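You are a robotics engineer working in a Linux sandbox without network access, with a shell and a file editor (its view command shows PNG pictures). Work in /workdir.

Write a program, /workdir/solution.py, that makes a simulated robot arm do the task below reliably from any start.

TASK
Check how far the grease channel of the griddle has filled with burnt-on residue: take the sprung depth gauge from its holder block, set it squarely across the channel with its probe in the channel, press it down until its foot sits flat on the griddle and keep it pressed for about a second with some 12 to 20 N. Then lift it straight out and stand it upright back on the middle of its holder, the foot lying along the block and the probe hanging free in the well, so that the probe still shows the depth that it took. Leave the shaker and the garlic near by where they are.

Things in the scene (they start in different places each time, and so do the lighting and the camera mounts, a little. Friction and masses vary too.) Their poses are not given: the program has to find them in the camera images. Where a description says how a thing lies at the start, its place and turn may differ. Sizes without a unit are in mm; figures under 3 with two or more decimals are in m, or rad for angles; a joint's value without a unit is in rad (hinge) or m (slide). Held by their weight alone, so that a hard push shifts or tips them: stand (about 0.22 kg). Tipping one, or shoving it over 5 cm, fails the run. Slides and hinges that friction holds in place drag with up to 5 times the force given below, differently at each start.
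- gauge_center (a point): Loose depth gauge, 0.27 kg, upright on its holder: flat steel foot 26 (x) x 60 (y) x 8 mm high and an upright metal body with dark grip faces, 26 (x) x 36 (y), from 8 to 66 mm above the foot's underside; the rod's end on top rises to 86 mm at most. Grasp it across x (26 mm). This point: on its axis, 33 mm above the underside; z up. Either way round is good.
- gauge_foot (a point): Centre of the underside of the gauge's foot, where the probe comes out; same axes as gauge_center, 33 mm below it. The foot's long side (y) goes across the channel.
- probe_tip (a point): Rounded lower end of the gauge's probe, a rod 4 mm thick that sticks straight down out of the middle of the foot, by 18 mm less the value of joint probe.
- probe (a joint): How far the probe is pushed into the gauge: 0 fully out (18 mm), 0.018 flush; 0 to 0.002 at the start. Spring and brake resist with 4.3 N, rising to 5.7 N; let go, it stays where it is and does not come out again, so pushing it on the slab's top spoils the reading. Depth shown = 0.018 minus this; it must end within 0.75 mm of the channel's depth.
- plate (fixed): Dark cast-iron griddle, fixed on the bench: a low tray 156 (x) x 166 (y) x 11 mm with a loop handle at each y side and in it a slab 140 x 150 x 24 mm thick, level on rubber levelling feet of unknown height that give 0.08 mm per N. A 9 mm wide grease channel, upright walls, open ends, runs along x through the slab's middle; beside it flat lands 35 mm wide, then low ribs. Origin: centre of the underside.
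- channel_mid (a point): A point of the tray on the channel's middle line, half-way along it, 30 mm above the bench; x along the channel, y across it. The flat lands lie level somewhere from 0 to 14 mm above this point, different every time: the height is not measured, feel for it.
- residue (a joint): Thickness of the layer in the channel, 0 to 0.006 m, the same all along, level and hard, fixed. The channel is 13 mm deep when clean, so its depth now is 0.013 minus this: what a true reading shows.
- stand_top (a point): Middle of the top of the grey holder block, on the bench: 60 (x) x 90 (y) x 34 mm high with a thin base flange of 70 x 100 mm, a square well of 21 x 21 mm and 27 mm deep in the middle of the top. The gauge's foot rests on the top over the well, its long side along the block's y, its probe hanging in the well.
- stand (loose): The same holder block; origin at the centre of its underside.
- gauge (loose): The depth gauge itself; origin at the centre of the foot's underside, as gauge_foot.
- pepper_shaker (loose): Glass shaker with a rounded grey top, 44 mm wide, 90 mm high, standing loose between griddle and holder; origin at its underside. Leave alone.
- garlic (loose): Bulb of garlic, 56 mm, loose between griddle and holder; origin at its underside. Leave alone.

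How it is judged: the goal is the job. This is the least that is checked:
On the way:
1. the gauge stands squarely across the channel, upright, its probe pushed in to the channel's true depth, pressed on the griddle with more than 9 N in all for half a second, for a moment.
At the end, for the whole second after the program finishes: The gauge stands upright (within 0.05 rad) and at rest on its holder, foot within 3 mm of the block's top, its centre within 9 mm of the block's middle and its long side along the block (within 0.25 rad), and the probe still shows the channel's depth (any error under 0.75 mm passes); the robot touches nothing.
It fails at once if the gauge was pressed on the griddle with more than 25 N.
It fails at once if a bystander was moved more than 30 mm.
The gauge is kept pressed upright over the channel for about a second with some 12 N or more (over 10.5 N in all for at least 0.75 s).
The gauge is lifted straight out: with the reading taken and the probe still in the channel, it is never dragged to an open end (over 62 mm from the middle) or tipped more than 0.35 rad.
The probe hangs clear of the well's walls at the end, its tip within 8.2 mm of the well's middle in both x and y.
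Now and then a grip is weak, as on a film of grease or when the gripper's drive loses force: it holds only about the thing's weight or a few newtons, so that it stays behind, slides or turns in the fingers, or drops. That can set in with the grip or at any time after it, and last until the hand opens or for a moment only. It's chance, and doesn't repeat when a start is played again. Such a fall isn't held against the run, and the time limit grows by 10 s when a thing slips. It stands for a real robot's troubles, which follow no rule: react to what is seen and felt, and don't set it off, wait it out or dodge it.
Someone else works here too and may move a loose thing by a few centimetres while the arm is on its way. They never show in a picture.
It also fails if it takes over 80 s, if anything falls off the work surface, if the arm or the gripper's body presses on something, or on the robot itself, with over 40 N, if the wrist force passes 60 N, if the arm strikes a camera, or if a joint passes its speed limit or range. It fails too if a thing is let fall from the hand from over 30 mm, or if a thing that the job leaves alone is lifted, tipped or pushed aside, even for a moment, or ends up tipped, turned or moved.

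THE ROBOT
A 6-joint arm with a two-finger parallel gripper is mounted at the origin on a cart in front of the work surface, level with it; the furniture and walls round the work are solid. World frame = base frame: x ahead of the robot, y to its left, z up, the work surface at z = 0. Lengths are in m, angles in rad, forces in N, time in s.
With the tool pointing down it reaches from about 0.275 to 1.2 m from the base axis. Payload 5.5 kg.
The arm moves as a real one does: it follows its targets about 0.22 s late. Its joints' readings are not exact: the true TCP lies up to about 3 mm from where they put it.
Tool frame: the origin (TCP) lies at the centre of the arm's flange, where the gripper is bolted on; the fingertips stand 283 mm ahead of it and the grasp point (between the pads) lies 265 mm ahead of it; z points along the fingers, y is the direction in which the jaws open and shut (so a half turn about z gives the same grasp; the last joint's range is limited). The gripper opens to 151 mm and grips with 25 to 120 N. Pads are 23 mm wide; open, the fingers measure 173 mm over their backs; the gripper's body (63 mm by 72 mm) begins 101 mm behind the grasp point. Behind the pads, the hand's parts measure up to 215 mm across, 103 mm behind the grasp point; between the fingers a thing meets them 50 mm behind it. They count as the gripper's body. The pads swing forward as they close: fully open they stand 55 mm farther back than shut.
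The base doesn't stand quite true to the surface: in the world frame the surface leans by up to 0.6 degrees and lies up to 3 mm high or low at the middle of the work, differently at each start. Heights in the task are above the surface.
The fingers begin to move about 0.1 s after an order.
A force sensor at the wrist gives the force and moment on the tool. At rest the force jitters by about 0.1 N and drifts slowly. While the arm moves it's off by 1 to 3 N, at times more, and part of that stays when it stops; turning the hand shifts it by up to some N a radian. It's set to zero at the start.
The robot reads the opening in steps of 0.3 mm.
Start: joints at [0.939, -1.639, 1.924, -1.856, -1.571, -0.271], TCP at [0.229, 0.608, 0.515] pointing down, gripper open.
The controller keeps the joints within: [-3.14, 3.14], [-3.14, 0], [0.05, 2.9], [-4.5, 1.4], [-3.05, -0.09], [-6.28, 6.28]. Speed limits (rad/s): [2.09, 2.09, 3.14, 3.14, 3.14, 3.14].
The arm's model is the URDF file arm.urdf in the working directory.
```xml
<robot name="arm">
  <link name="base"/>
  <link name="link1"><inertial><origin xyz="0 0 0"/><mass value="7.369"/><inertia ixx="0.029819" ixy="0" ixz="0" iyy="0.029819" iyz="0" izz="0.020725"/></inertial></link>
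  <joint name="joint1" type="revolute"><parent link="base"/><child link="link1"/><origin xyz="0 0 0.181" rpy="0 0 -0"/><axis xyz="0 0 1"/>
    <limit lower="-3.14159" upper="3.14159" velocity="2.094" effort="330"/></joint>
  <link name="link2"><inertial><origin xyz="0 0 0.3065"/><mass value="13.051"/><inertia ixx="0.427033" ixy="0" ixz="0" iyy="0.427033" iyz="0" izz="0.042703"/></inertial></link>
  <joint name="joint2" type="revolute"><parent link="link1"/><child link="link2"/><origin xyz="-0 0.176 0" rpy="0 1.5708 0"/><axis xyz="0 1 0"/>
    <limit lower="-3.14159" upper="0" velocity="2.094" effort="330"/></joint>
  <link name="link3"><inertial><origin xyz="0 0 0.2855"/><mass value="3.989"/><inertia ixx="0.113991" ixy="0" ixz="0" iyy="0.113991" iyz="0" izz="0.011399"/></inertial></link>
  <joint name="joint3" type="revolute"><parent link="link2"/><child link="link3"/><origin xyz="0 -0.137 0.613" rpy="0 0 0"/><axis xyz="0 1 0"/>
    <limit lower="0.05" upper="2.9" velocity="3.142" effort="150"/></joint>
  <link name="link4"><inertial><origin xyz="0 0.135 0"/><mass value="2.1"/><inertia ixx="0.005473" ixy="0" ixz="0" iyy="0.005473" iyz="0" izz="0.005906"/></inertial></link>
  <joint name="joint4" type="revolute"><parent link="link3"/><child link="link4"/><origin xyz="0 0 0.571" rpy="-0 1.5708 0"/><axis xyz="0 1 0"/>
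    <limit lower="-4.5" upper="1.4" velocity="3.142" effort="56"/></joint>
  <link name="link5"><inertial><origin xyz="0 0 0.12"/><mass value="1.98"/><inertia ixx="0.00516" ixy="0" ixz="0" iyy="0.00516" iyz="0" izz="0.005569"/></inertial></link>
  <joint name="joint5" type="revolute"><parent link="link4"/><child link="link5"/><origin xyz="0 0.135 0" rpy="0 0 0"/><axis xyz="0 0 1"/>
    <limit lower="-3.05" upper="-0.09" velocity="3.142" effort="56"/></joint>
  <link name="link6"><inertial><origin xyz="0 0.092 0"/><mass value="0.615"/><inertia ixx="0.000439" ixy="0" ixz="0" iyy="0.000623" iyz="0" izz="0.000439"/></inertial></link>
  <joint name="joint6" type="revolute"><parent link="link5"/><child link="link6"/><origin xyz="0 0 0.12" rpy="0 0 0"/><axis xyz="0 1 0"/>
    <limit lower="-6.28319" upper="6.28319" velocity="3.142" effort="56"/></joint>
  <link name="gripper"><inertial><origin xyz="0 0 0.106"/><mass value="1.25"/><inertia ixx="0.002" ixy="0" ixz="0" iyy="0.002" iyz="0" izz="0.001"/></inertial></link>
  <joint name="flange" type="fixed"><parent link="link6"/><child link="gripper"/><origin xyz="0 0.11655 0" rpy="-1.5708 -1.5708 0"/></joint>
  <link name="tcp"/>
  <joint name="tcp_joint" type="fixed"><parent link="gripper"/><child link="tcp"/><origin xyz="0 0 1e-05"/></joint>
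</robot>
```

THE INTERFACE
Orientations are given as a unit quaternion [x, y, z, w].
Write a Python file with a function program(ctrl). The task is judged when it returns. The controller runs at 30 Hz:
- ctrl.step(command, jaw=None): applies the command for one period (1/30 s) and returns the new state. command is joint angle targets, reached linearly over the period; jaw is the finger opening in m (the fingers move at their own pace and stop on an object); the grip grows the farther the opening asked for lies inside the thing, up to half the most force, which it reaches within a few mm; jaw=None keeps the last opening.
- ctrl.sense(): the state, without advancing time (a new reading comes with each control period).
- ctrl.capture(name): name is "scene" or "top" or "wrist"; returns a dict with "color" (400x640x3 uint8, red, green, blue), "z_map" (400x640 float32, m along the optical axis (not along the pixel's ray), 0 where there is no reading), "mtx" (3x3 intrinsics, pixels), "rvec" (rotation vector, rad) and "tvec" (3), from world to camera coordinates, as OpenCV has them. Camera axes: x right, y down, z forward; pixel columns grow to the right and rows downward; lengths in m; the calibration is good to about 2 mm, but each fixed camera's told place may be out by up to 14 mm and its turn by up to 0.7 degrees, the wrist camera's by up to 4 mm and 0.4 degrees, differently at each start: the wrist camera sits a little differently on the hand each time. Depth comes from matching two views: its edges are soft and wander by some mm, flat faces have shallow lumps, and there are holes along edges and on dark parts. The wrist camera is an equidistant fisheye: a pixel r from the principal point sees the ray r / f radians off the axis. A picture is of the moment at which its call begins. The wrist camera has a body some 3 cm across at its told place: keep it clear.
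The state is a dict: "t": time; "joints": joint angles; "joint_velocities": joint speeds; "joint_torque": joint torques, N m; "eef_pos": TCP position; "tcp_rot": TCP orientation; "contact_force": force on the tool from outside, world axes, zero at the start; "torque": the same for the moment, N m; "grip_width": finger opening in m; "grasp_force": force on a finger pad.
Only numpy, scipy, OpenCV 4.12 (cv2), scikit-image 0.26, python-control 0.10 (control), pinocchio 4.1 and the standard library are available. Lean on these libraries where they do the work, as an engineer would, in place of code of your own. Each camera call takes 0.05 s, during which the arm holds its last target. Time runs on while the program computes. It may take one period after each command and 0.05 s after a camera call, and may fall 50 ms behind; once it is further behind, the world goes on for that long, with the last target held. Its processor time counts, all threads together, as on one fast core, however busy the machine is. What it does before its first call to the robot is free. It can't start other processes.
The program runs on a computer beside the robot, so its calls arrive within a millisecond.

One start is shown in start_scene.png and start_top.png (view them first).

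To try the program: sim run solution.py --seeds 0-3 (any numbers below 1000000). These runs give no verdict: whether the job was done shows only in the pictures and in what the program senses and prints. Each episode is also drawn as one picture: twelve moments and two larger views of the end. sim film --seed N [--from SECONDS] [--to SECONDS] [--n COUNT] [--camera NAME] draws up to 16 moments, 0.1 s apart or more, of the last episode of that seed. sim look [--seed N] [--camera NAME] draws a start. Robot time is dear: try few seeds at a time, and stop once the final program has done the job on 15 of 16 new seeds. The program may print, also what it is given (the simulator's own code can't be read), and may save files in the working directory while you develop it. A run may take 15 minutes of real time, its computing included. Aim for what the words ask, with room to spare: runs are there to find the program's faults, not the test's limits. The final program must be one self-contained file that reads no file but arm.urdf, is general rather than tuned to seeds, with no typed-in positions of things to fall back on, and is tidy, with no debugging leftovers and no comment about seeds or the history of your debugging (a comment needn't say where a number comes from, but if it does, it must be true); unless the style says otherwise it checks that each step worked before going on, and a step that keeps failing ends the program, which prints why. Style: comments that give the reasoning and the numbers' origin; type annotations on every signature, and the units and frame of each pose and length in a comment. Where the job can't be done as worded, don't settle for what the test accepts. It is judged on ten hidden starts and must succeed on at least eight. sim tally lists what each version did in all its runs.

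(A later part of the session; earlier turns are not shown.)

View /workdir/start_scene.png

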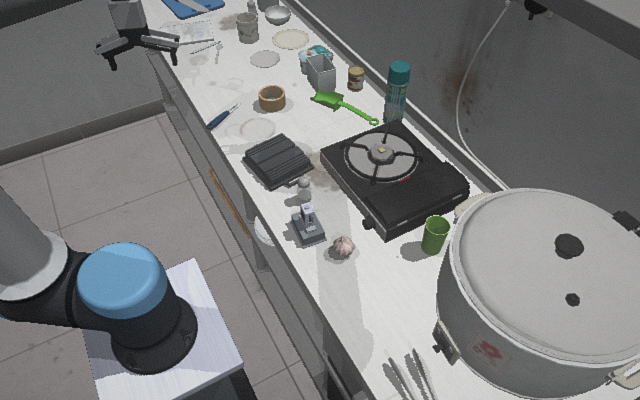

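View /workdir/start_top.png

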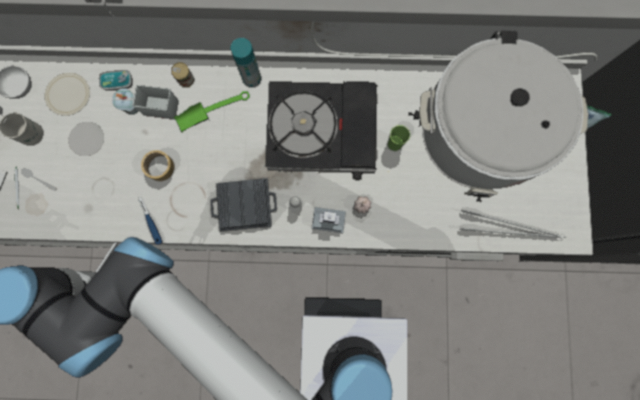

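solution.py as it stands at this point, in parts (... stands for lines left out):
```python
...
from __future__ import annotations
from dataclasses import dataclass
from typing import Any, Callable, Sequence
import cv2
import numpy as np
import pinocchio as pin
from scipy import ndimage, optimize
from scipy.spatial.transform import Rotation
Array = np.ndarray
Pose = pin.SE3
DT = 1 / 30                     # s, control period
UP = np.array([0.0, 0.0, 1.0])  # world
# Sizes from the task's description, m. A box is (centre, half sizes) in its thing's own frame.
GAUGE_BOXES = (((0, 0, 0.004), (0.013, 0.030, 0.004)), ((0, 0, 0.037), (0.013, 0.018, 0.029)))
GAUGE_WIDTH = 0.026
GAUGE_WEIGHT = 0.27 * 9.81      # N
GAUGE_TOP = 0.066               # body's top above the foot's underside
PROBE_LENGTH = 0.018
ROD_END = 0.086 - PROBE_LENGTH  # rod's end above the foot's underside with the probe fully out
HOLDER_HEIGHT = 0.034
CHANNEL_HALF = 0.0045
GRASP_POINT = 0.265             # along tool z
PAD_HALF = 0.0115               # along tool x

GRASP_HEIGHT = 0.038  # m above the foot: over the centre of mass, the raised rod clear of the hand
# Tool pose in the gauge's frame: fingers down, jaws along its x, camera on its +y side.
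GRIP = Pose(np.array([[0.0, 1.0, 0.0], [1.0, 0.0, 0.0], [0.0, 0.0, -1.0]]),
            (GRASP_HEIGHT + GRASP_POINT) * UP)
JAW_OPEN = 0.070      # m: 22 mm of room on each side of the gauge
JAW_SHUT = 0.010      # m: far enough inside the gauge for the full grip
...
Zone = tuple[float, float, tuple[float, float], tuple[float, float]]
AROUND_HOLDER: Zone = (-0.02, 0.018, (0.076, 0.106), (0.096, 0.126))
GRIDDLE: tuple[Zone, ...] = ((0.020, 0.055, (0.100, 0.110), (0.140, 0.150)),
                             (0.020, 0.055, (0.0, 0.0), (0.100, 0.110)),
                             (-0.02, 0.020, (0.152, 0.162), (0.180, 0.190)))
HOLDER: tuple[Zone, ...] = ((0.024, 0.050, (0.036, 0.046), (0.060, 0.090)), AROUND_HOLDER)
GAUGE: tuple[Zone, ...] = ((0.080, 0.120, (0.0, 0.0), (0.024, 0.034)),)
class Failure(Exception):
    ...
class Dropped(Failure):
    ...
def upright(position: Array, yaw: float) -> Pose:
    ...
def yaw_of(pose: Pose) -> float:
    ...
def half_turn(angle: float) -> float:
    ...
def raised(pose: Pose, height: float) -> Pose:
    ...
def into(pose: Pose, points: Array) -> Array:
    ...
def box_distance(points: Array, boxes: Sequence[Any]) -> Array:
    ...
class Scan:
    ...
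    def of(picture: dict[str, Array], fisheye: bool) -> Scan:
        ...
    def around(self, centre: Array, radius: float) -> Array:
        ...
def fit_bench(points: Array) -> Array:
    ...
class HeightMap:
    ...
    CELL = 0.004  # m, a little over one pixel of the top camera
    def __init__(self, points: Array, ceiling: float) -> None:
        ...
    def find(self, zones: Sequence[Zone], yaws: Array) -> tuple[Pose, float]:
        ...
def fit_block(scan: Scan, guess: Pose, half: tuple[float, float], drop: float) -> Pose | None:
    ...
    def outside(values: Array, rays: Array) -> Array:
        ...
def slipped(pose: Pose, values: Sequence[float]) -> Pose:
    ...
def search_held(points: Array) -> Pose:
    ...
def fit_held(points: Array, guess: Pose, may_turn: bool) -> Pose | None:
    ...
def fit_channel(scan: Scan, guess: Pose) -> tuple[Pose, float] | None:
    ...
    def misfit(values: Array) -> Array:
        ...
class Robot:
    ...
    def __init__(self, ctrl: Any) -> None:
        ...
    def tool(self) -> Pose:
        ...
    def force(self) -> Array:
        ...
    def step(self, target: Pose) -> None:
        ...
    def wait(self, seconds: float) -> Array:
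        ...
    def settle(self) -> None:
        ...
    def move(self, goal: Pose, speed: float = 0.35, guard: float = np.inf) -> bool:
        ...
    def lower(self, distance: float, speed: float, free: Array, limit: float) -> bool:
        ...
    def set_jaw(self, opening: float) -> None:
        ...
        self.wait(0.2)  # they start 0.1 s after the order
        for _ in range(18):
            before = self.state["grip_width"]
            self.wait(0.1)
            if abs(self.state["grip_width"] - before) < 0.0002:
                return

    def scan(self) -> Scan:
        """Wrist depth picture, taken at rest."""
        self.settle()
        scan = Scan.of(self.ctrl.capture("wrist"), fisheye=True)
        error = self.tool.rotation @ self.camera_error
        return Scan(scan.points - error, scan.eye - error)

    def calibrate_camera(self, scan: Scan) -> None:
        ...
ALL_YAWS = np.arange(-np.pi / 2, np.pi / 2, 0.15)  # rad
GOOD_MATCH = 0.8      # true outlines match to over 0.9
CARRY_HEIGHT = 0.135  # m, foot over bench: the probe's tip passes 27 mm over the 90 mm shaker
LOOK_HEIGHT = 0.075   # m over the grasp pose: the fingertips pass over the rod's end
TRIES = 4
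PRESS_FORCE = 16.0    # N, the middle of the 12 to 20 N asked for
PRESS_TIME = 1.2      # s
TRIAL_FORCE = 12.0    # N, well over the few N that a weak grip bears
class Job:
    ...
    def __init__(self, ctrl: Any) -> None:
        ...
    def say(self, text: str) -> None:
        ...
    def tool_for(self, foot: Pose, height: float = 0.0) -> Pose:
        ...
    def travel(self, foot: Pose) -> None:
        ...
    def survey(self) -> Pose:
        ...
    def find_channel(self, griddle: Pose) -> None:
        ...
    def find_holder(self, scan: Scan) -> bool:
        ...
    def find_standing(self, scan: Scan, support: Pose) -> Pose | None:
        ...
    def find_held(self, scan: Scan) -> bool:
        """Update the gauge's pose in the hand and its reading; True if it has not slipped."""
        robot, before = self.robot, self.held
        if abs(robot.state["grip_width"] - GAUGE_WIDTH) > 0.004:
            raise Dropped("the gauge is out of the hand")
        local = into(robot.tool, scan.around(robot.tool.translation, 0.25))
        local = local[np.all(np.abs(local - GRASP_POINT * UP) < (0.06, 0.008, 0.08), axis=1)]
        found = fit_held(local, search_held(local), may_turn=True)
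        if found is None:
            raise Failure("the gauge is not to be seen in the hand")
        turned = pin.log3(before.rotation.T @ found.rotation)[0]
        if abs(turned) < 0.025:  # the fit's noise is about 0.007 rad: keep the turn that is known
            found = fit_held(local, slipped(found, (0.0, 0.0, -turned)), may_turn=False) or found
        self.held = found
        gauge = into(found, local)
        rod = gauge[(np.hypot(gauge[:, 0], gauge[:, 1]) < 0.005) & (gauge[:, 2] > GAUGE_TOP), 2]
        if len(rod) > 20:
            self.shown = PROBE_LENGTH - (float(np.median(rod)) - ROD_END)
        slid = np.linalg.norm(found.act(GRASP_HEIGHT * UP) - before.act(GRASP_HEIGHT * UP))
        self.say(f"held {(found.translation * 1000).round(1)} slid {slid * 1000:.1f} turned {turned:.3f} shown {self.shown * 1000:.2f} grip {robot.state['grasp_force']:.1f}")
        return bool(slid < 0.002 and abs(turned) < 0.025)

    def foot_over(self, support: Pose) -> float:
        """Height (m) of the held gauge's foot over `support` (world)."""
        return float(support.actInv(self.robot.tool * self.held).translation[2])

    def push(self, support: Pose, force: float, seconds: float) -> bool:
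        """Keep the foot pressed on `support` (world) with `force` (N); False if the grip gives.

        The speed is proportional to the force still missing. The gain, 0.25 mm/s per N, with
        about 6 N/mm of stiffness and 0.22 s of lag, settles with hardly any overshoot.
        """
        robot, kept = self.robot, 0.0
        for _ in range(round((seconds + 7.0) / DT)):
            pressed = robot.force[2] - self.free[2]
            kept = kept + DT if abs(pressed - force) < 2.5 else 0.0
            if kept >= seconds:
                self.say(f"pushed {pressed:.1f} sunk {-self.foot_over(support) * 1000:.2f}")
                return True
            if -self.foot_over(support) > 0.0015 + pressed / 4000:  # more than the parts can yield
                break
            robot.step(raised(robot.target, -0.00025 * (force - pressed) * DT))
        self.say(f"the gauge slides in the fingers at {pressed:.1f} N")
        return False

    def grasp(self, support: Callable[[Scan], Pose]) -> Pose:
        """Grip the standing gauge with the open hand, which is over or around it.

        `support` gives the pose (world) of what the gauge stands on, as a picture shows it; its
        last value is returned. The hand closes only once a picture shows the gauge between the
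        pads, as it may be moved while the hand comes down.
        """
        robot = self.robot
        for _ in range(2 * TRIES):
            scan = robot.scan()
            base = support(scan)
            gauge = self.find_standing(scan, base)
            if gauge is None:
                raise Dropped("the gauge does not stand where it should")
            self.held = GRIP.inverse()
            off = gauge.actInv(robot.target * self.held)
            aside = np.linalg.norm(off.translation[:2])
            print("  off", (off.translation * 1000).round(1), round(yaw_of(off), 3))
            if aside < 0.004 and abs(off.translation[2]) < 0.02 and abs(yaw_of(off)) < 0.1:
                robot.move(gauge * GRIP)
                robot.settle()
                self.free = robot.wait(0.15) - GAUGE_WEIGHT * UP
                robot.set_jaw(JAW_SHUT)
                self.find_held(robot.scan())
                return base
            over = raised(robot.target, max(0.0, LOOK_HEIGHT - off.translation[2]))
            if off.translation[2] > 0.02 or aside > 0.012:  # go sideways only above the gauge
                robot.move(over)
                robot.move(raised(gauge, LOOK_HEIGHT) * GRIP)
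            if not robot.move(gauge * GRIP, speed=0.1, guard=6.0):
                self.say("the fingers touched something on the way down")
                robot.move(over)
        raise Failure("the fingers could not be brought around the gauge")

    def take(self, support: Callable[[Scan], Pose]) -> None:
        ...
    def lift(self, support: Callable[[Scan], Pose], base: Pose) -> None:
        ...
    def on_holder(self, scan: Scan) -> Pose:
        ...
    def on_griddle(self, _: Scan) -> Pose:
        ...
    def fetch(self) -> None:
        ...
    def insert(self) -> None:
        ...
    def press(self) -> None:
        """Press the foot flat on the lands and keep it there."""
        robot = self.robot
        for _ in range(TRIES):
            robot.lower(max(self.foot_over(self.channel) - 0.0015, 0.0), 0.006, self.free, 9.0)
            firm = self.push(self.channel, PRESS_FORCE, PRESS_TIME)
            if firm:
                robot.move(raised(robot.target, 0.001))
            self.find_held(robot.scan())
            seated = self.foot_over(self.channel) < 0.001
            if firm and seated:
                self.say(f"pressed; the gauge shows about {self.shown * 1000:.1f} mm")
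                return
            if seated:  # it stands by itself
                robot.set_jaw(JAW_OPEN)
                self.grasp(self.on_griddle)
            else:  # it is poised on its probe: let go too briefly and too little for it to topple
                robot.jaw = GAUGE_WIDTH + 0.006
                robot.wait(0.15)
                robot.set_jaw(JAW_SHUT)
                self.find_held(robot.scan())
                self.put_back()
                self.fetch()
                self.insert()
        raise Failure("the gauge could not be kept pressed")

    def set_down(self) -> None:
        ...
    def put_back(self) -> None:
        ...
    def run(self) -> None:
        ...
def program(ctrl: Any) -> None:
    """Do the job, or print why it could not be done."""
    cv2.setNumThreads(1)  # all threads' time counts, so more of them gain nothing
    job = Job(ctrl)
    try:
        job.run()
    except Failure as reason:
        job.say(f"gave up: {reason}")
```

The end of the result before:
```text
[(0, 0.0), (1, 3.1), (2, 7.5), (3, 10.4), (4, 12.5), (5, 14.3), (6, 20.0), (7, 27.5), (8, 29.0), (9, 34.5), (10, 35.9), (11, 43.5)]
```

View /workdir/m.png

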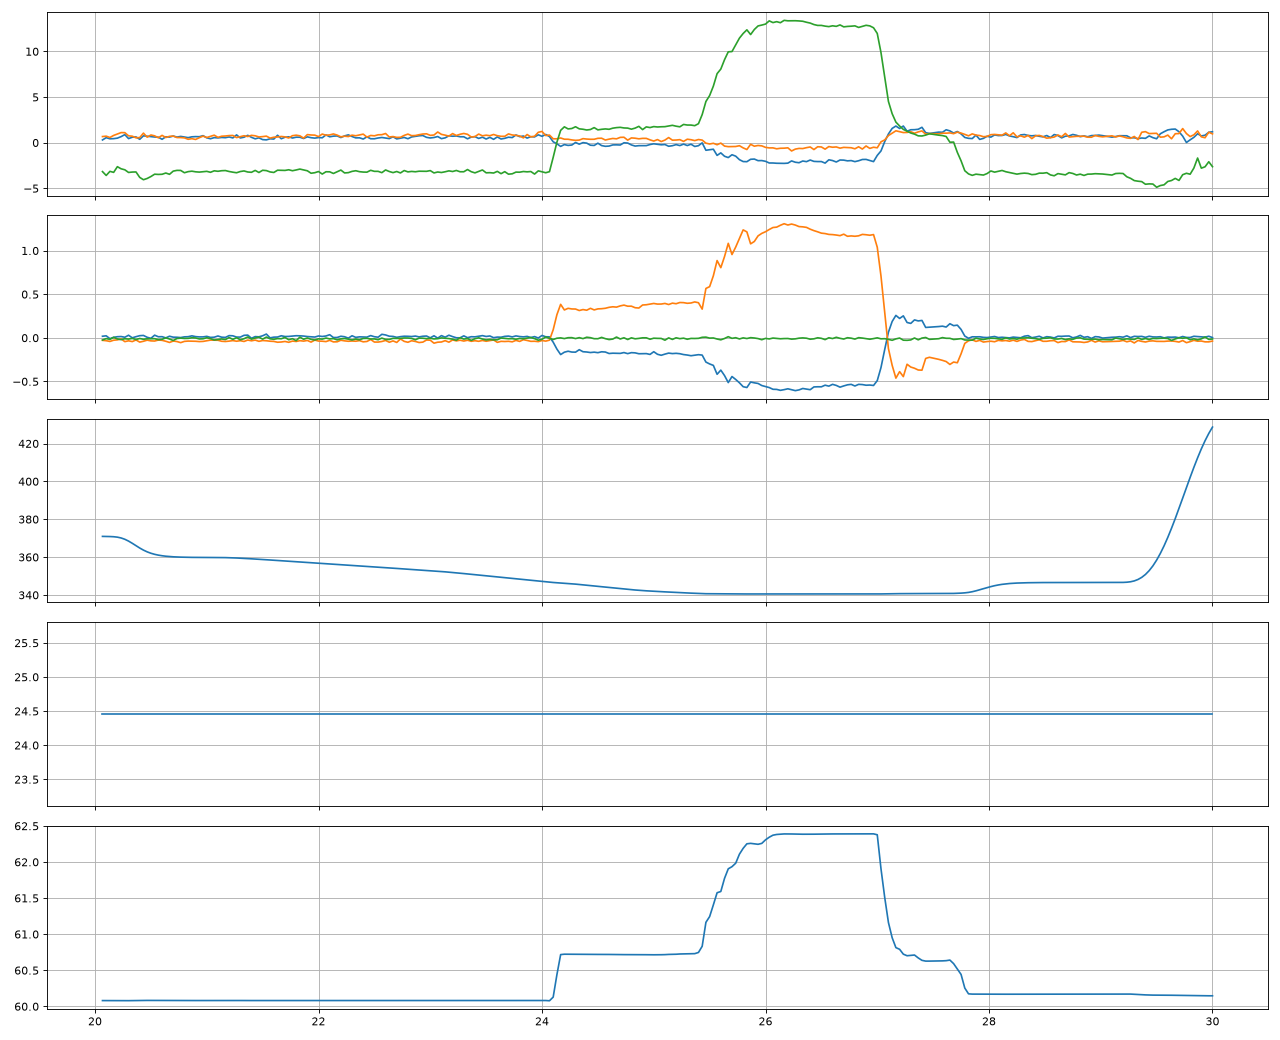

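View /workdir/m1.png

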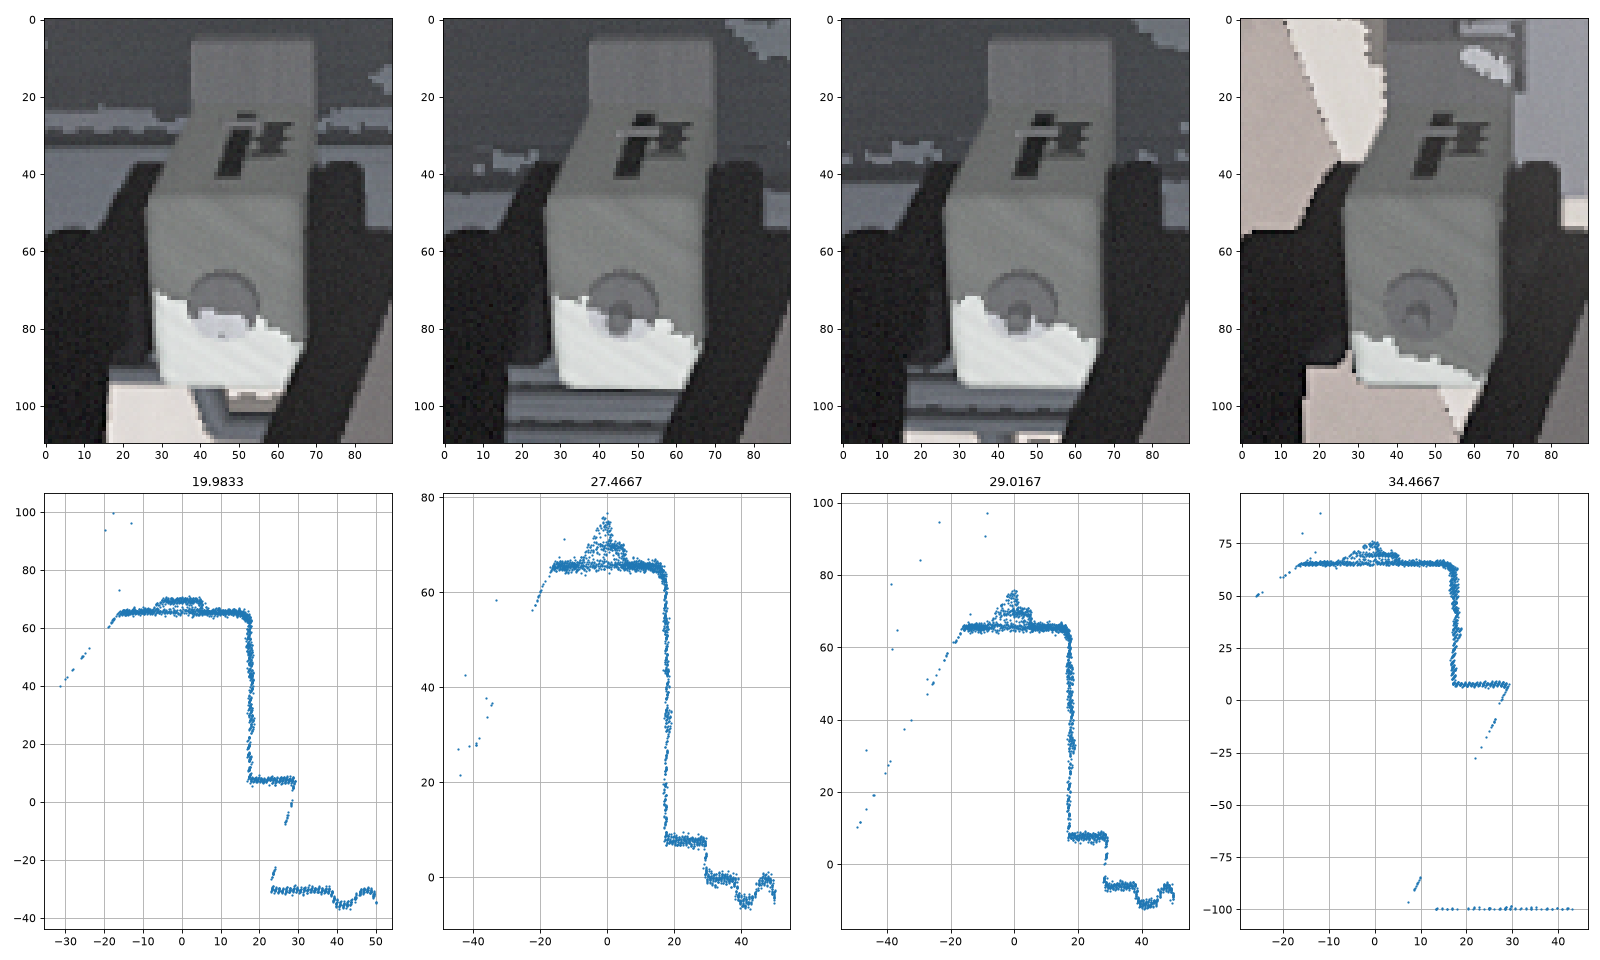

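```bash
cd /workdir; cat > dev/g.py <<'E'
import sys; sys.path.insert(0,'.')
from solution import *
import pickle,glob
np.set_printoptions(precision=2,suppress=True)
for f in sys.argv[1:]:
    L,P=pickle.load(open(f,'rb')); g=lambda k:np.array([s[k] for s in L]); t=g('t'); F=g('contact_force'); M=g('torque'); p=g('eef_pos')
    ip=np.where((p[:,1]>.25)&(F[:,2]>11))[0]; 
    if len(ip)==0: continue
    i1=ip[-1]; i0=ip[0]
    R=Rotation.from_quat(L[i1]['tcp_rot']).as_matrix()@GRIP.rotation.T
    ic=np.where((np.arange(len(L))<i0)&(F[:,2]<-1.5))[0][-1]
    F0=F[ic-40:ic-5].mean(0); M0=M[ic-40:ic-5].mean(0)
    for n,sl,h in(('probe',slice(ic+10,ic+30),.315),('press',slice(i1-25,i1-2),.3035)):
        dF=(F[sl].mean(0)-F0)@R; dM=(M[sl].mean(0)-M0)@R; m=dM-np.cross([0,0,-h],dF)
        print(f,n,dF,'cop x,y mm',np.array([-m[1],m[0]])/dF[2]*1000)
    for pic in P[4:]:
        s=pic['s']
        if s['grip_width']>.03: continue
        T=Pose(Rotation.from_quat(s['tcp_rot']).as_matrix(),s['eef_pos']); loc=into(T,Scan.of(pic,True).points)
        loc=loc[np.all(np.abs(loc - GRASP_POINT * UP) < (0.06, 0.008, 0.08), axis=1)]
        H=fit_held(loc,search_held(loc),True); q=into(H,loc); r=np.sort(q[(np.hypot(q[:,0],q[:,1])<.006)&(q[:,2]>.066)&(q[:,2]<.09),2])[::-1]
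        print('   ',round(s['t'],1),86-1000*r[[0,2,4,7,12]],86-1000*r[:8].mean())
E
python dev/g.py data/run_17992196*.pkl
```

```text
data/run_1799219610991.pkl probe [-0.86 -0.44  5.01] cop x,y mm [-12.97 -16.56]
data/run_1799219610991.pkl press [-2.74 -1.98 15.72] cop x,y mm [-25.48 -14.38]
    12.0 [14.22 14.47 14.58 14.74 14.83] 14.520880181422541
    13.8 [14.45 14.55 14.85 14.88 15.07] 14.70599074065916
    19.1 [13.97 14.36 14.57 14.64 14.86] 14.416339285910396
    27.7 [7.46 8.13 8.28 8.44 8.68] 8.174767645150965
    29.3 [7.72 7.93 8.36 8.5  8.62] 8.204137058448381
    34.3 [8.1  8.33 8.41 8.68 9.22] 8.402809717423892
    35.8 [7.17 7.75 8.   8.15 8.67] 7.833714515337803
data/run_1799219612387.pkl probe [-0.79 -0.39  4.86] cop x,y mm [-19.34  -2.66]
data/run_1799219612387.pkl press [-2.35 -1.19 15.67] cop x,y mm [-15.11  -2.04]
    11.9 [14.54 14.7  14.78 14.86 14.96] 14.720785423074844
    13.7 [14.25 14.52 14.57 14.75 14.85] 14.565220351665857
    18.6 [14.36 14.75 14.83 14.95 15.21] 14.750291013892138
    27.9 [6.78 6.85 6.95 7.64 8.01] 7.12646027780886
    29.4 [6.47 6.66 6.91 7.94 8.19] 7.083460107157137
    34.1 [6.73 7.17 7.71 7.9  8.37] 7.450056985736822
    35.5 [6.78 7.17 7.42 7.8  8.14] 7.35579058486573
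data/run_1799219612871.pkl probe [-0.94 -0.24  4.79] cop x,y mm [-27.76  -5.22]
data/run_1799219612871.pkl press [-2.96 -0.83 16.14] cop x,y mm [-28.    -2.96]
    12.5 [14.67 14.75 14.8  14.83 14.97] 14.775679633274777
    14.3 [14.63 14.69 14.82 14.94 15.06] 14.789833328080434
    20.0 [14.47 14.86 14.91 14.93 15.02] 14.826771490640965
    27.5 [ 8.59  9.79  9.99 10.55 10.83] 9.896557741052419
    29.0 [ 9.73 10.01 10.47 10.78 11.08] 10.274338274312214
    34.5 [ 9.51  9.99 10.33 10.83 11.04] 10.232622287895893
    35.9 [ 9.56 10.2  10.48 10.69 11.19] 10.306144761037231
```

```bash
cd /workdir; python - <<'E'
s=open('solution.py').read()
a=s.index("        rod = gauge["); b=s.index("        slid = np.linalg")
s=s[:a]+'''        rod = gauge[(np.hypot(gauge[:, 0], gauge[:, 1]) < 0.006) & (gauge[:, 2] < 0.090), 2]
        if len(rod) > 20:  # the rod's end covers some ten pixels; the highest two are noise
            end = float(np.sort(rod)[-10:-2].mean())
            self.shown = PROBE_LENGTH - (end - ROD_END if end > COLLAR_TOP + 0.002 else 0.0)
'''+s[b:]
s=s.replace("HOLDER_HEIGHT = 0.034\n","COLLAR_TOP = 0.070              # seen in the depth pictures; it hides the first 2 mm of the rod\nHOLDER_HEIGHT = 0.034\n")
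s=s.replace('''    def scan(self) -> Scan:''','''    def grip(self) -> None:
        """Close on the gauge, slowly at the end.

        The pads swing forward as they close: at full speed they would knock the gauge onto its
        support with over 20 N.
        """
        if self.state["grip_width"] > GAUGE_WIDTH + 0.010:
            self.jaw = GAUGE_WIDTH + 0.008
            self.wait(0.25)
        while self.jaw > GAUGE_WIDTH - 0.008:
            self.jaw -= 0.025 * DT  # 25 mm/s
            self.step(self.target)
        self.set_jaw(JAW_SHUT)

    def scan(self) -> Scan:''')
s=s.replace("robot.set_jaw(JAW_SHUT)","robot.grip()")
s=s.replace("-0.00025 *","-0.0002 *").replace("The gain, 0.25 mm/s per N, with\n        about 6 N/mm","The gain, 0.2 mm/s per N, with\n        about 10 N/mm")
s=s.replace("    cv2.setNumThreads(1)","    np.set_printoptions(suppress=True)\n    cv2.setNumThreads(1)")
open('solution.py','w').write(s)
E
cat solution.py dev/wrap.py > dev/run.py; sim run dev/run.py --seeds 3-8 | grep -v "^    holder\|drawn"
```

```text
seed 3: ran (43.51 s, 1.51 s of it while the program computed)
  peaks (forces smoothed over 0.04 s; joint_speed as a share of its limit): {'wrist_N': 13.49, 'joint_speed': 0.31}
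  printed:
    pads [10.93  0.59]
      3.4 s  channel found, about 10.3 mm deep
      off [ 5.1 -8.6 81.9] 0.035
      off [-0.1 -0.3 -0.2] 0.017
     12.6 s  held [ -0.1   0.  303.4] slid 0.4 turned 0.010 shown 18.00 grip 20.8
     13.1 s  pushed 12.1 sunk -0.09
     14.5 s  held [ -0.3   0.  303.6] slid 0.3 turned 0.003 shown 18.00 grip 60.3
     14.5 s  gauge taken
     19.6 s  held [ -0.3   0.  303.6] slid 0.0 turned 0.004 shown 18.00 grip 60.3
    channel (array([-0.  , -0.1 ,  0.25]), 0.010441708961799483)
     26.9 s  pushed 15.9 sunk 0.15
     27.3 s  held [ -0.2   0.  303.6] slid 0.1 turned 0.008 shown 10.18 grip 60.9
     27.3 s  pressed; the gauge shows about 10.2 mm
     28.8 s  held [ -0.2   0.  303.6] slid 0.1 turned 0.001 shown 10.29 grip 60.4
     33.7 s  held [ -0.3   0.  303.6] slid 0.1 turned 0.002 shown 10.53 grip 60.4
     35.2 s  held [ -0.3   0.  303.5] slid 0.0 turned -0.003 shown 10.66 grip 60.4
     40.0 s  down [-0.   0.   0.1] [-1.43034487  0.77870371  6.29235202]
     42.0 s  gauge on its holder, 1.1 mm and 0.00 rad off its middle
     42.0 s  done: the gauge shows 10.66 mm, the camera saw 10.28 mm
    data/run_1799219727629.pkl
seed 4: ran (45.89 s, 1.49 s of it while the program computed)
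  peaks (forces smoothed over 0.04 s; joint_speed as a share of its limit): {'wrist_N': 13.2, 'joint_speed': 0.33}
  printed:
    pads [11.69  0.64]
      3.3 s  channel found, about 10.6 mm deep
      off [-14.2   7.7  66.1] 0.015
      off [-0.3 -0.2  0.1] 0.002
     13.1 s  held [ -0.4   0.  303.5] slid 0.7 turned 0.008 shown 18.00 grip 59.8
     13.4 s  pushed 10.3 sunk 0.20
     14.8 s  held [ -0.5   0.  303.5] slid 0.1 turned 0.001 shown 18.00 grip 59.9
     14.8 s  gauge taken
     20.1 s  held [ -0.6   0.  303.5] slid 0.1 turned 0.002 shown 18.00 grip 59.9
    channel (array([0.  , 0.23, 0.01]), 0.01070978345510278)
     28.2 s  pushed 15.6 sunk 1.53
     29.3 s  held [ -0.5   0.  303.6] slid 0.1 turned 0.007 shown 10.88 grip 61.1
     29.3 s  pressed; the gauge shows about 10.9 mm
     30.9 s  held [ -0.4   0.  303.5] slid 0.0 turned -0.003 shown 10.72 grip 59.9
     36.0 s  held [ -0.5   0.  303.5] slid 0.0 turned -0.005 shown 11.15 grip 59.9
     37.5 s  held [ -0.5   0.  303.5] slid 0.0 turned -0.003 shown 10.92 grip 59.9
     42.3 s  down [ 0.1 -0.  -0.1] [-1.230738    0.97139127  7.35501578]
     44.4 s  gauge on its holder, 0.7 mm and 0.01 rad off its middle
     44.4 s  done: the gauge shows 10.92 mm, the camera saw 10.57 mm
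    data/run_1799219734527.pkl
seed 5: ran (45.35 s, 1.52 s of it while the program computed)
  peaks (forces smoothed over 0.04 s; joint_speed as a share of its limit): {'wrist_N': 14.29, 'joint_speed': 0.33}
  printed:
    pads [13.67  1.39]
      3.2 s  channel found, about 10.7 mm deep
      off [-2.1  3.3 69.4] -0.017
      off [ 0.1 -0.3 -0.2] 0.006
     12.9 s  held [ -0.8   0.  303.5] slid 1.0 turned 0.011 shown 18.00 grip 59.8
     13.2 s  pushed 10.6 sunk 0.01
     14.7 s  held [ -0.9   0.  303.6] slid 0.1 turned 0.006 shown 18.00 grip 59.9
     14.7 s  gauge taken
     20.1 s  held [ -0.9   0.  303.6] slid 0.1 turned 0.007 shown 18.00 grip 59.9
    channel (array([ 0.  , -0.34,  0.25]), 0.01044833170717828)
     27.6 s  pushed 16.2 sunk 0.75
     28.7 s  held [ -0.8   0.  303.6] slid 0.1 turned 0.015 shown 10.56 grip 60.5
     28.7 s  pressed; the gauge shows about 10.6 mm
     30.3 s  held [ -0.9   0.  303.6] slid 0.1 turned 0.007 shown 10.15 grip 59.9
     35.5 s  held [ -0.9   0.  303.6] slid 0.1 turned 0.004 shown 10.71 grip 59.9
     37.0 s  held [ -0.8   0.  303.6] slid 0.1 turned 0.006 shown 10.41 grip 59.9
     41.8 s  down [ 0. -0.  0.] [-1.18934457  1.48850333  7.35966769]
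     43.8 s  gauge on its holder, 1.2 mm and 0.02 rad off its middle
     43.8 s  done: the gauge shows 10.41 mm, the camera saw 10.72 mm
    data/run_1799219730979.pkl
seed 6: ran (44.0 s, 1.4 s of it while the program computed)
  peaks (forces smoothed over 0.04 s; joint_speed as a share of its limit): {'wrist_N': 13.5, 'joint_speed': 0.34}
  printed:
    pads [11.04  1.81]
      3.3 s  channel found, about 9.4 mm deep
      off [ 2.1 -1.2 80.9] 0.021
      off [-0.3  0.1  0.1] -0.022
     12.3 s  held [ -0.6   0.  303.5] slid 0.8 turned 0.016 shown 18.00 grip 59.7
     12.7 s  pushed 10.9 sunk 0.24
     14.2 s  held [ -0.4   0.  303.6] slid 0.2 turned 0.010 shown 18.00 grip 59.9
     14.2 s  gauge taken
     19.1 s  held [ -0.6   0.  303.5] slid 0.2 turned 0.007 shown 18.00 grip 59.9
    channel (array([ 0.  , -0.05, -0.14]), 0.009286636538693537)
     26.8 s  pushed 16.2 sunk 1.11
     27.9 s  held [ -0.5   0.  303.5] slid 0.1 turned 0.016 shown 9.31 grip 60.7
     27.9 s  pressed; the gauge shows about 9.3 mm
     29.5 s  held [ -0.5   0.  303.6] slid 0.0 turned 0.007 shown 9.23 grip 59.9
     34.3 s  held [ -0.6   0.  303.5] slid 0.1 turned 0.010 shown 9.28 grip 59.9
     35.8 s  held [ -0.6   0.  303.5] slid 0.0 turned 0.006 shown 9.20 grip 59.9
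     40.5 s  down [ 0.   0.  -0.2] [-1.35158754  1.09077237  6.52498075]
     42.5 s  gauge on its holder, 0.9 mm and 0.01 rad off its middle
     42.5 s  done: the gauge shows 9.20 mm, the camera saw 9.35 mm
    data/run_1799219733308.pkl
seed 7: ran (43.23 s, 1.37 s of it while the program computed)
  peaks (forces smoothed over 0.04 s; joint_speed as a share of its limit): {'wrist_N': 13.7, 'joint_speed': 0.37}
  printed:
    pads [10.57 -0.48]
      3.3 s  channel found, about 7.7 mm deep
      off [ 6.3  1.6 72.9] 0.11
      off [0.2 0.1 0.1] -0.004
     12.0 s  held [ -0.2   0.  303.4] slid 0.4 turned 0.008 shown 18.00 grip 59.7
     12.3 s  pushed 11.3 sunk 0.14
     13.8 s  held [ -0.2   0.  303.5] slid 0.1 turned -0.002 shown 18.00 grip 59.9
     13.8 s  gauge taken
     18.5 s  held [ -0.2   0.  303.4] slid 0.0 turned 0.001 shown 18.00 grip 59.9
    channel (array([ 0.  ,  0.68, -0.  ]), 0.007916031657385969)
     26.5 s  pushed 15.7 sunk 1.50
     27.6 s  held [ -0.1   0.  303.4] slid 0.1 turned 0.007 shown 7.89 grip 60.9
     27.6 s  pressed; the gauge shows about 7.9 mm
     29.2 s  held [ -0.3   0.  303.4] slid 0.2 turned -0.003 shown 7.77 grip 59.9
     33.7 s  held [ -0.3   0.  303.4] slid 0.1 turned -0.010 shown 7.78 grip 59.9
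     35.2 s  held [ -0.3   0.  303.4] slid 0.0 turned -0.005 shown 7.80 grip 59.9
     39.7 s  down [ 0.1 -0.1 -0.1] [-1.38924344  1.2130844   8.2049838 ]
     41.8 s  gauge on its holder, 0.6 mm and 0.00 rad off its middle
     41.8 s  done: the gauge shows 7.80 mm, the camera saw 7.68 mm
    data/run_1799219762529.pkl
seed 8: ran (43.18 s, 1.38 s of it while the program computed)
  peaks (forces smoothed over 0.04 s; joint_speed as a share of its limit): {'wrist_N': 13.75, 'joint_speed': 0.38}
  printed:
    pads [10.3 -0.6]
      3.3 s  channel found, about 10.6 mm deep
      off [ 1.6 -2.5 75. ] -0.004
      off [ 0.1 -0.   0.1] -0.012
     11.7 s  held [ -0.4   0.  303.4] slid 0.5 turned 0.011 shown 18.00 grip 59.7
     12.1 s  pushed 11.4 sunk 0.25
     13.6 s  held [ -0.5   0.  303.5] slid 0.2 turned 0.001 shown 18.00 grip 59.9
     13.6 s  gauge taken
     18.1 s  held [ -0.5   0.  303.4] slid 0.1 turned -0.001 shown 18.00 grip 59.9
    channel (array([ 0.  ,  0.16, -0.1 ]), 0.010793632081807303)
     26.2 s  pushed 15.7 sunk 1.69
     27.3 s  held [ -0.4   0.  303.4] slid 0.1 turned 0.010 shown 10.70 grip 61.0
     27.3 s  pressed; the gauge shows about 10.7 mm
     28.9 s  held [ -0.4   0.  303.5] slid 0.1 turned 0.003 shown 10.53 grip 59.9
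     33.2 s  held [ -0.4   0.  303.4] slid 0.1 turned 0.003 shown 10.48 grip 59.9
     34.8 s  held [ -0.4   0.  303.5] slid 0.1 turned 0.001 shown 10.59 grip 59.9
     39.6 s  down [ 0.1 -0.1 -0.3] [-1.33098924  0.67318511  6.58936966]
     41.7 s  gauge on its holder, 0.8 mm and 0.01 rad off its middle
     41.7 s  done: the gauge shows 10.59 mm, the camera saw 10.55 mm
    data/run_1799219767184.pkl
6 run
```

```bash
cd /workdir; cat > dev/reset_tail.py <<'E'

def program(ctrl):
    np.set_printoptions(suppress=True,precision=2)
    job=Job(ctrl); job.run(); r=job.robot
    g=job.find_standing(r.scan(),job.holder)
    def rod():
        q=into(g,r.scan().points); z=np.sort(q[(np.hypot(q[:,0],q[:,1])<.006)&(q[:,2]<.09),2]); print('rod',z[-8:-2].mean()*1000)
    rod(); r.set_jaw(0.0)
    def at(h): return g*Pose(GRIP.rotation,(h+.283)*UP)
    r.move(at(.084)); r.settle(); f=r.wait(.2)
    for i in range(200):
        r.step(raised(r.target,-.004*DT))
        if i%8==0: print(round((g.actInv(r.tool).translation[2]-.283)*1000,1),r.force-f)
        if r.force[2]-f[2]>8: break
    r.move(raised(g,LOOK_HEIGHT)*GRIP); r.set_jaw(.07); rod()
E
cat solution.py dev/reset_tail.py > dev/run_reset.py; sim run dev/run_reset.py --seeds 7 | tail -32
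cat > dev/fault.py <<'E'

import os as _os
class _F:
    """development only: loosens the jaw order on a cue, until the program opens the hand"""
    def __init__(s,c,cue,jaw): s.c=c; s.cue=cue; s.j=jaw; s.on=False; s.done=False; s.last=None
    def sense(s): s.last=s.c.sense(); return s.last
    def capture(s,n): return s.c.capture(n)
    def step(s,q,jaw=None):
        if not s.done and not s.on and s.cue(s.last): s.on=True; print('FAULT on',s.last['t'])
        if s.on and jaw>0.028: s.on=False; s.done=True; print('FAULT off',s.last['t'])
        s.last=s.c.step(q,s.j(s.last) if s.on else jaw); return s.last
_prog0=program
def program(ctrl): _prog0(_F(ctrl,CUE,JAW))
E
(cat solution.py dev/fault.py; echo "CUE=lambda s: s['grasp_force']>30 and s['eef_pos'][1]>0.0
JAW=lambda s: 0.027 if s['grasp_force']>0 or s['t']<0 else 0.010"; cat dev/wrap.py) > dev/run_f.py; sed -i 's/^JAW=.*/JAW=lambda s: 0.0275/' dev/run_f.py; sim run dev/run_f.py --seeds 8 | tail -12
```

```text
     29.3 s  held [ -0.5   0.  303.5] slid 0.2 turned 0.002 shown 7.58 grip 59.9
     33.8 s  held [ -0.4   0.  303.4] slid 0.1 turned 0.002 shown 7.81 grip 59.9
    holder 0.99 [ 430.  -112.7   35.6] -0.03
     35.3 s  held [ -0.5   0.  303.4] slid 0.1 turned -0.001 shown 7.73 grip 59.9
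    holder 0.88 [ 430.4 -112.9   35.6] -0.023
     39.8 s  down [ 0.  -0.  -0.2] [-0.95  0.63  6.22]
    holder 0.97 [ 430.  -112.6   35.6] -0.033
     41.8 s  gauge on its holder, 0.4 mm and 0.01 rad off its middle
     41.8 s  done: the gauge shows 7.73 mm, the camera saw 7.68 mm
    rod 77.26407617214016
    84.0 [ 0.08 -0.13  0.2 ]
    83.5 [-0.23 -0.06  0.09]
    82.6 [ 0.02 -0.16  0.27]
    81.5 [-0.11 -0.06  0.2 ]
    80.4 [-0.12 -0.03  0.12]
    79.4 [0.05 0.02 0.  ]
    78.3 [-0.05 -0.28  0.35]
    77.2 [ 0.18 -0.08  0.09]
    76.2 [-0.2   0.    0.12]
    75.1 [ 0.06 -0.14  0.12]
    74.0 [ 0.09 -0.17  0.19]
    73.0 [-0.07  0.04  0.07]
    71.9 [-0.09 -0.07  0.15]
    70.8 [ 0.07 -0.14  0.44]
    69.8 [ 0.18 -0.09  0.2 ]
    68.7 [ 0.18 -0.09  0.1 ]
    67.6 [-0.11  0.06  0.07]
    66.6 [0.26 0.13 0.21]
    65.5 [ 0.28 -0.05  0.11]
    rod 77.24714688345242
seed 7 drawn, picture: /workdir/pics/film_18_7.png
1 run
     13.6 s  held [ -0.4   0.  303.5] slid 0.1 turned 0.000 shown 18.00 grip 59.8
     13.6 s  gauge taken
    FAULT on 15.575
     18.2 s  held [ 11.9   0.  333.8] slid 32.7 turned -0.010 shown 18.00 grip 0.0
    channel (array([ 0.  ,  0.23, -0.19]), 0.010712954904266827)
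     24.6 s  the gauge slides in the fingers at 0.0 N
     24.8 s  held [ 21.8   0.  339.7] slid 11.6 turned -0.007 shown 18.00 grip 0.0
    FAULT off 24.7917
     25.4 s  gave up: the gauge does not stand where it should
    data/run_1799219871073.pkl
seed 8 drawn, picture: /workdir/pics/film_19_8.png
1 run
```

View /workdir/pics/film_19_8.png

```bash
cd /workdir; cat > dev/h.py <<'E'
import sys; sys.path.insert(0,'.')
from solution import *
import pickle,glob
np.set_printoptions(precision=2,suppress=True)
for f in sys.argv[1:]:
    L,P=pickle.load(open(f,'rb')); out=[]
    for pic in P[4:]:
        s=pic['s']
        if s['grip_width']>.03: continue
        T=Pose(Rotation.from_quat(s['tcp_rot']).as_matrix(),s['eef_pos']); loc=into(T,Scan.of(pic,True).points)
        loc=loc[np.all(np.abs(loc - GRASP_POINT * UP) < (0.06, 0.008, 0.08), axis=1)]
        H=fit_held(loc,search_held(loc),True)
        if H is None: out.append(None); continue
        q=into(H,loc); on=abs(box_distance(q,GAUGE_BOXES))<.0015
        out.append((int((on&(q[:,2]>.064)).sum()),int((on&(q[:,2]>.012)&(q[:,2]<.06)&(q[:,1]>0)).sum())))
    t=np.array([s['t'] for s in L]);F=np.array([s['contact_force'][2] for s in L]); k=(t>9)&(t<13); gf=np.array([s['grasp_force'] for s in L]); i=np.argmax(gf>0)
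    print(f,out,'closing',F[i-2:i+14:2],gf[i-2:i+20:2])
E
python dev/h.py data/run_17992197*.pkl data/run_17992198*.pkl
```

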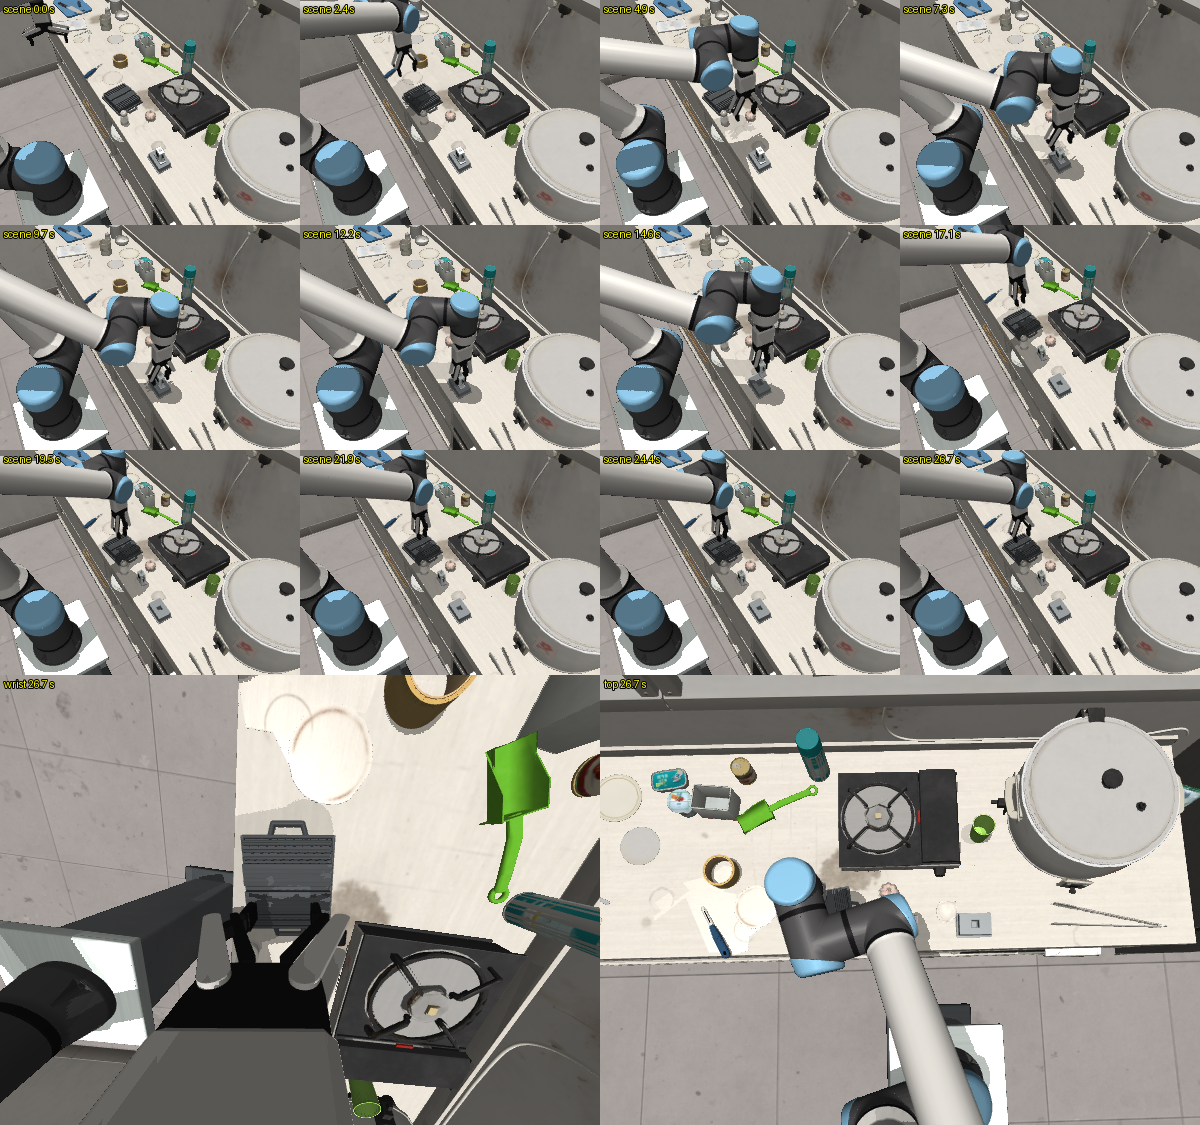

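```text
data/run_1799219727629.pkl [(930, 471), (928, 474), (927, 485), (932, 453), (933, 474), (923, 478), (947, 472)] closing [-0.11  0.08  2.97  6.31  6.22  6.29  6.36  6.29] [ 0.    0.2  20.8  50.22 59.66 59.65 59.65 59.66 59.65 59.65 59.65]
data/run_1799219730979.pkl [(884, 461), (890, 478), (878, 484), (870, 474), (891, 472), (890, 459), (880, 471)] closing [-0.01  0.8   4.28  6.16  5.66  5.87  5.73  5.64] [ 0.    6.32 35.61 59.79 59.78 59.79 59.79 59.79 59.79 59.79 59.79]
data/run_1799219733308.pkl [(867, 485), (885, 487), (914, 462), (870, 485), (882, 475), (877, 481), (896, 466)] closing [0.24 0.27 3.01 5.97 5.7  5.83 5.84 5.91] [ 0.    0.27 20.78 50.17 59.75 59.74 59.74 59.74 59.74 59.74 59.74]
data/run_1799219734527.pkl [(900, 463), (926, 473), (903, 465), (912, 444), (917, 457), (926, 449), (910, 461)] closing [0.07 0.28 2.8  5.63 5.46 5.62 5.89 5.76] [ 0.    0.35 20.82 50.19 59.77 59.77 59.77 59.77 59.77 59.77 59.77]
data/run_1799219762529.pkl [(918, 472), (939, 464), (903, 472), (918, 469), (927, 472), (923, 454), (922, 455)] closing [0.12 0.55 3.69 5.32 5.33 5.43 5.32 5.32] [ 0.    5.53 35.53 59.84 59.72 59.72 59.72 59.72 59.72 59.72 59.72]
data/run_1799219767184.pkl [(904, 472), (940, 475), (936, 463), (939, 471), (937, 471), (937, 468), (942, 471)] closing [-0.12  1.25  3.53  4.98  5.01  5.04  5.21  4.97] [ 0.    5.06 35.5  59.81 59.7  59.7  59.7  59.7  59.7  59.7  59.7 ]
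data/run_1799219871073.pkl [(927, 476), (950, 475), (0, 0), (0, 0)] closing [0.04 0.01 2.15 5.37 5.43 5.74 5.53 5.6 ] [ 0.    0.   20.93 50.09 59.48 59.48 59.48 59.48 59.48 59.48 59.48]
```

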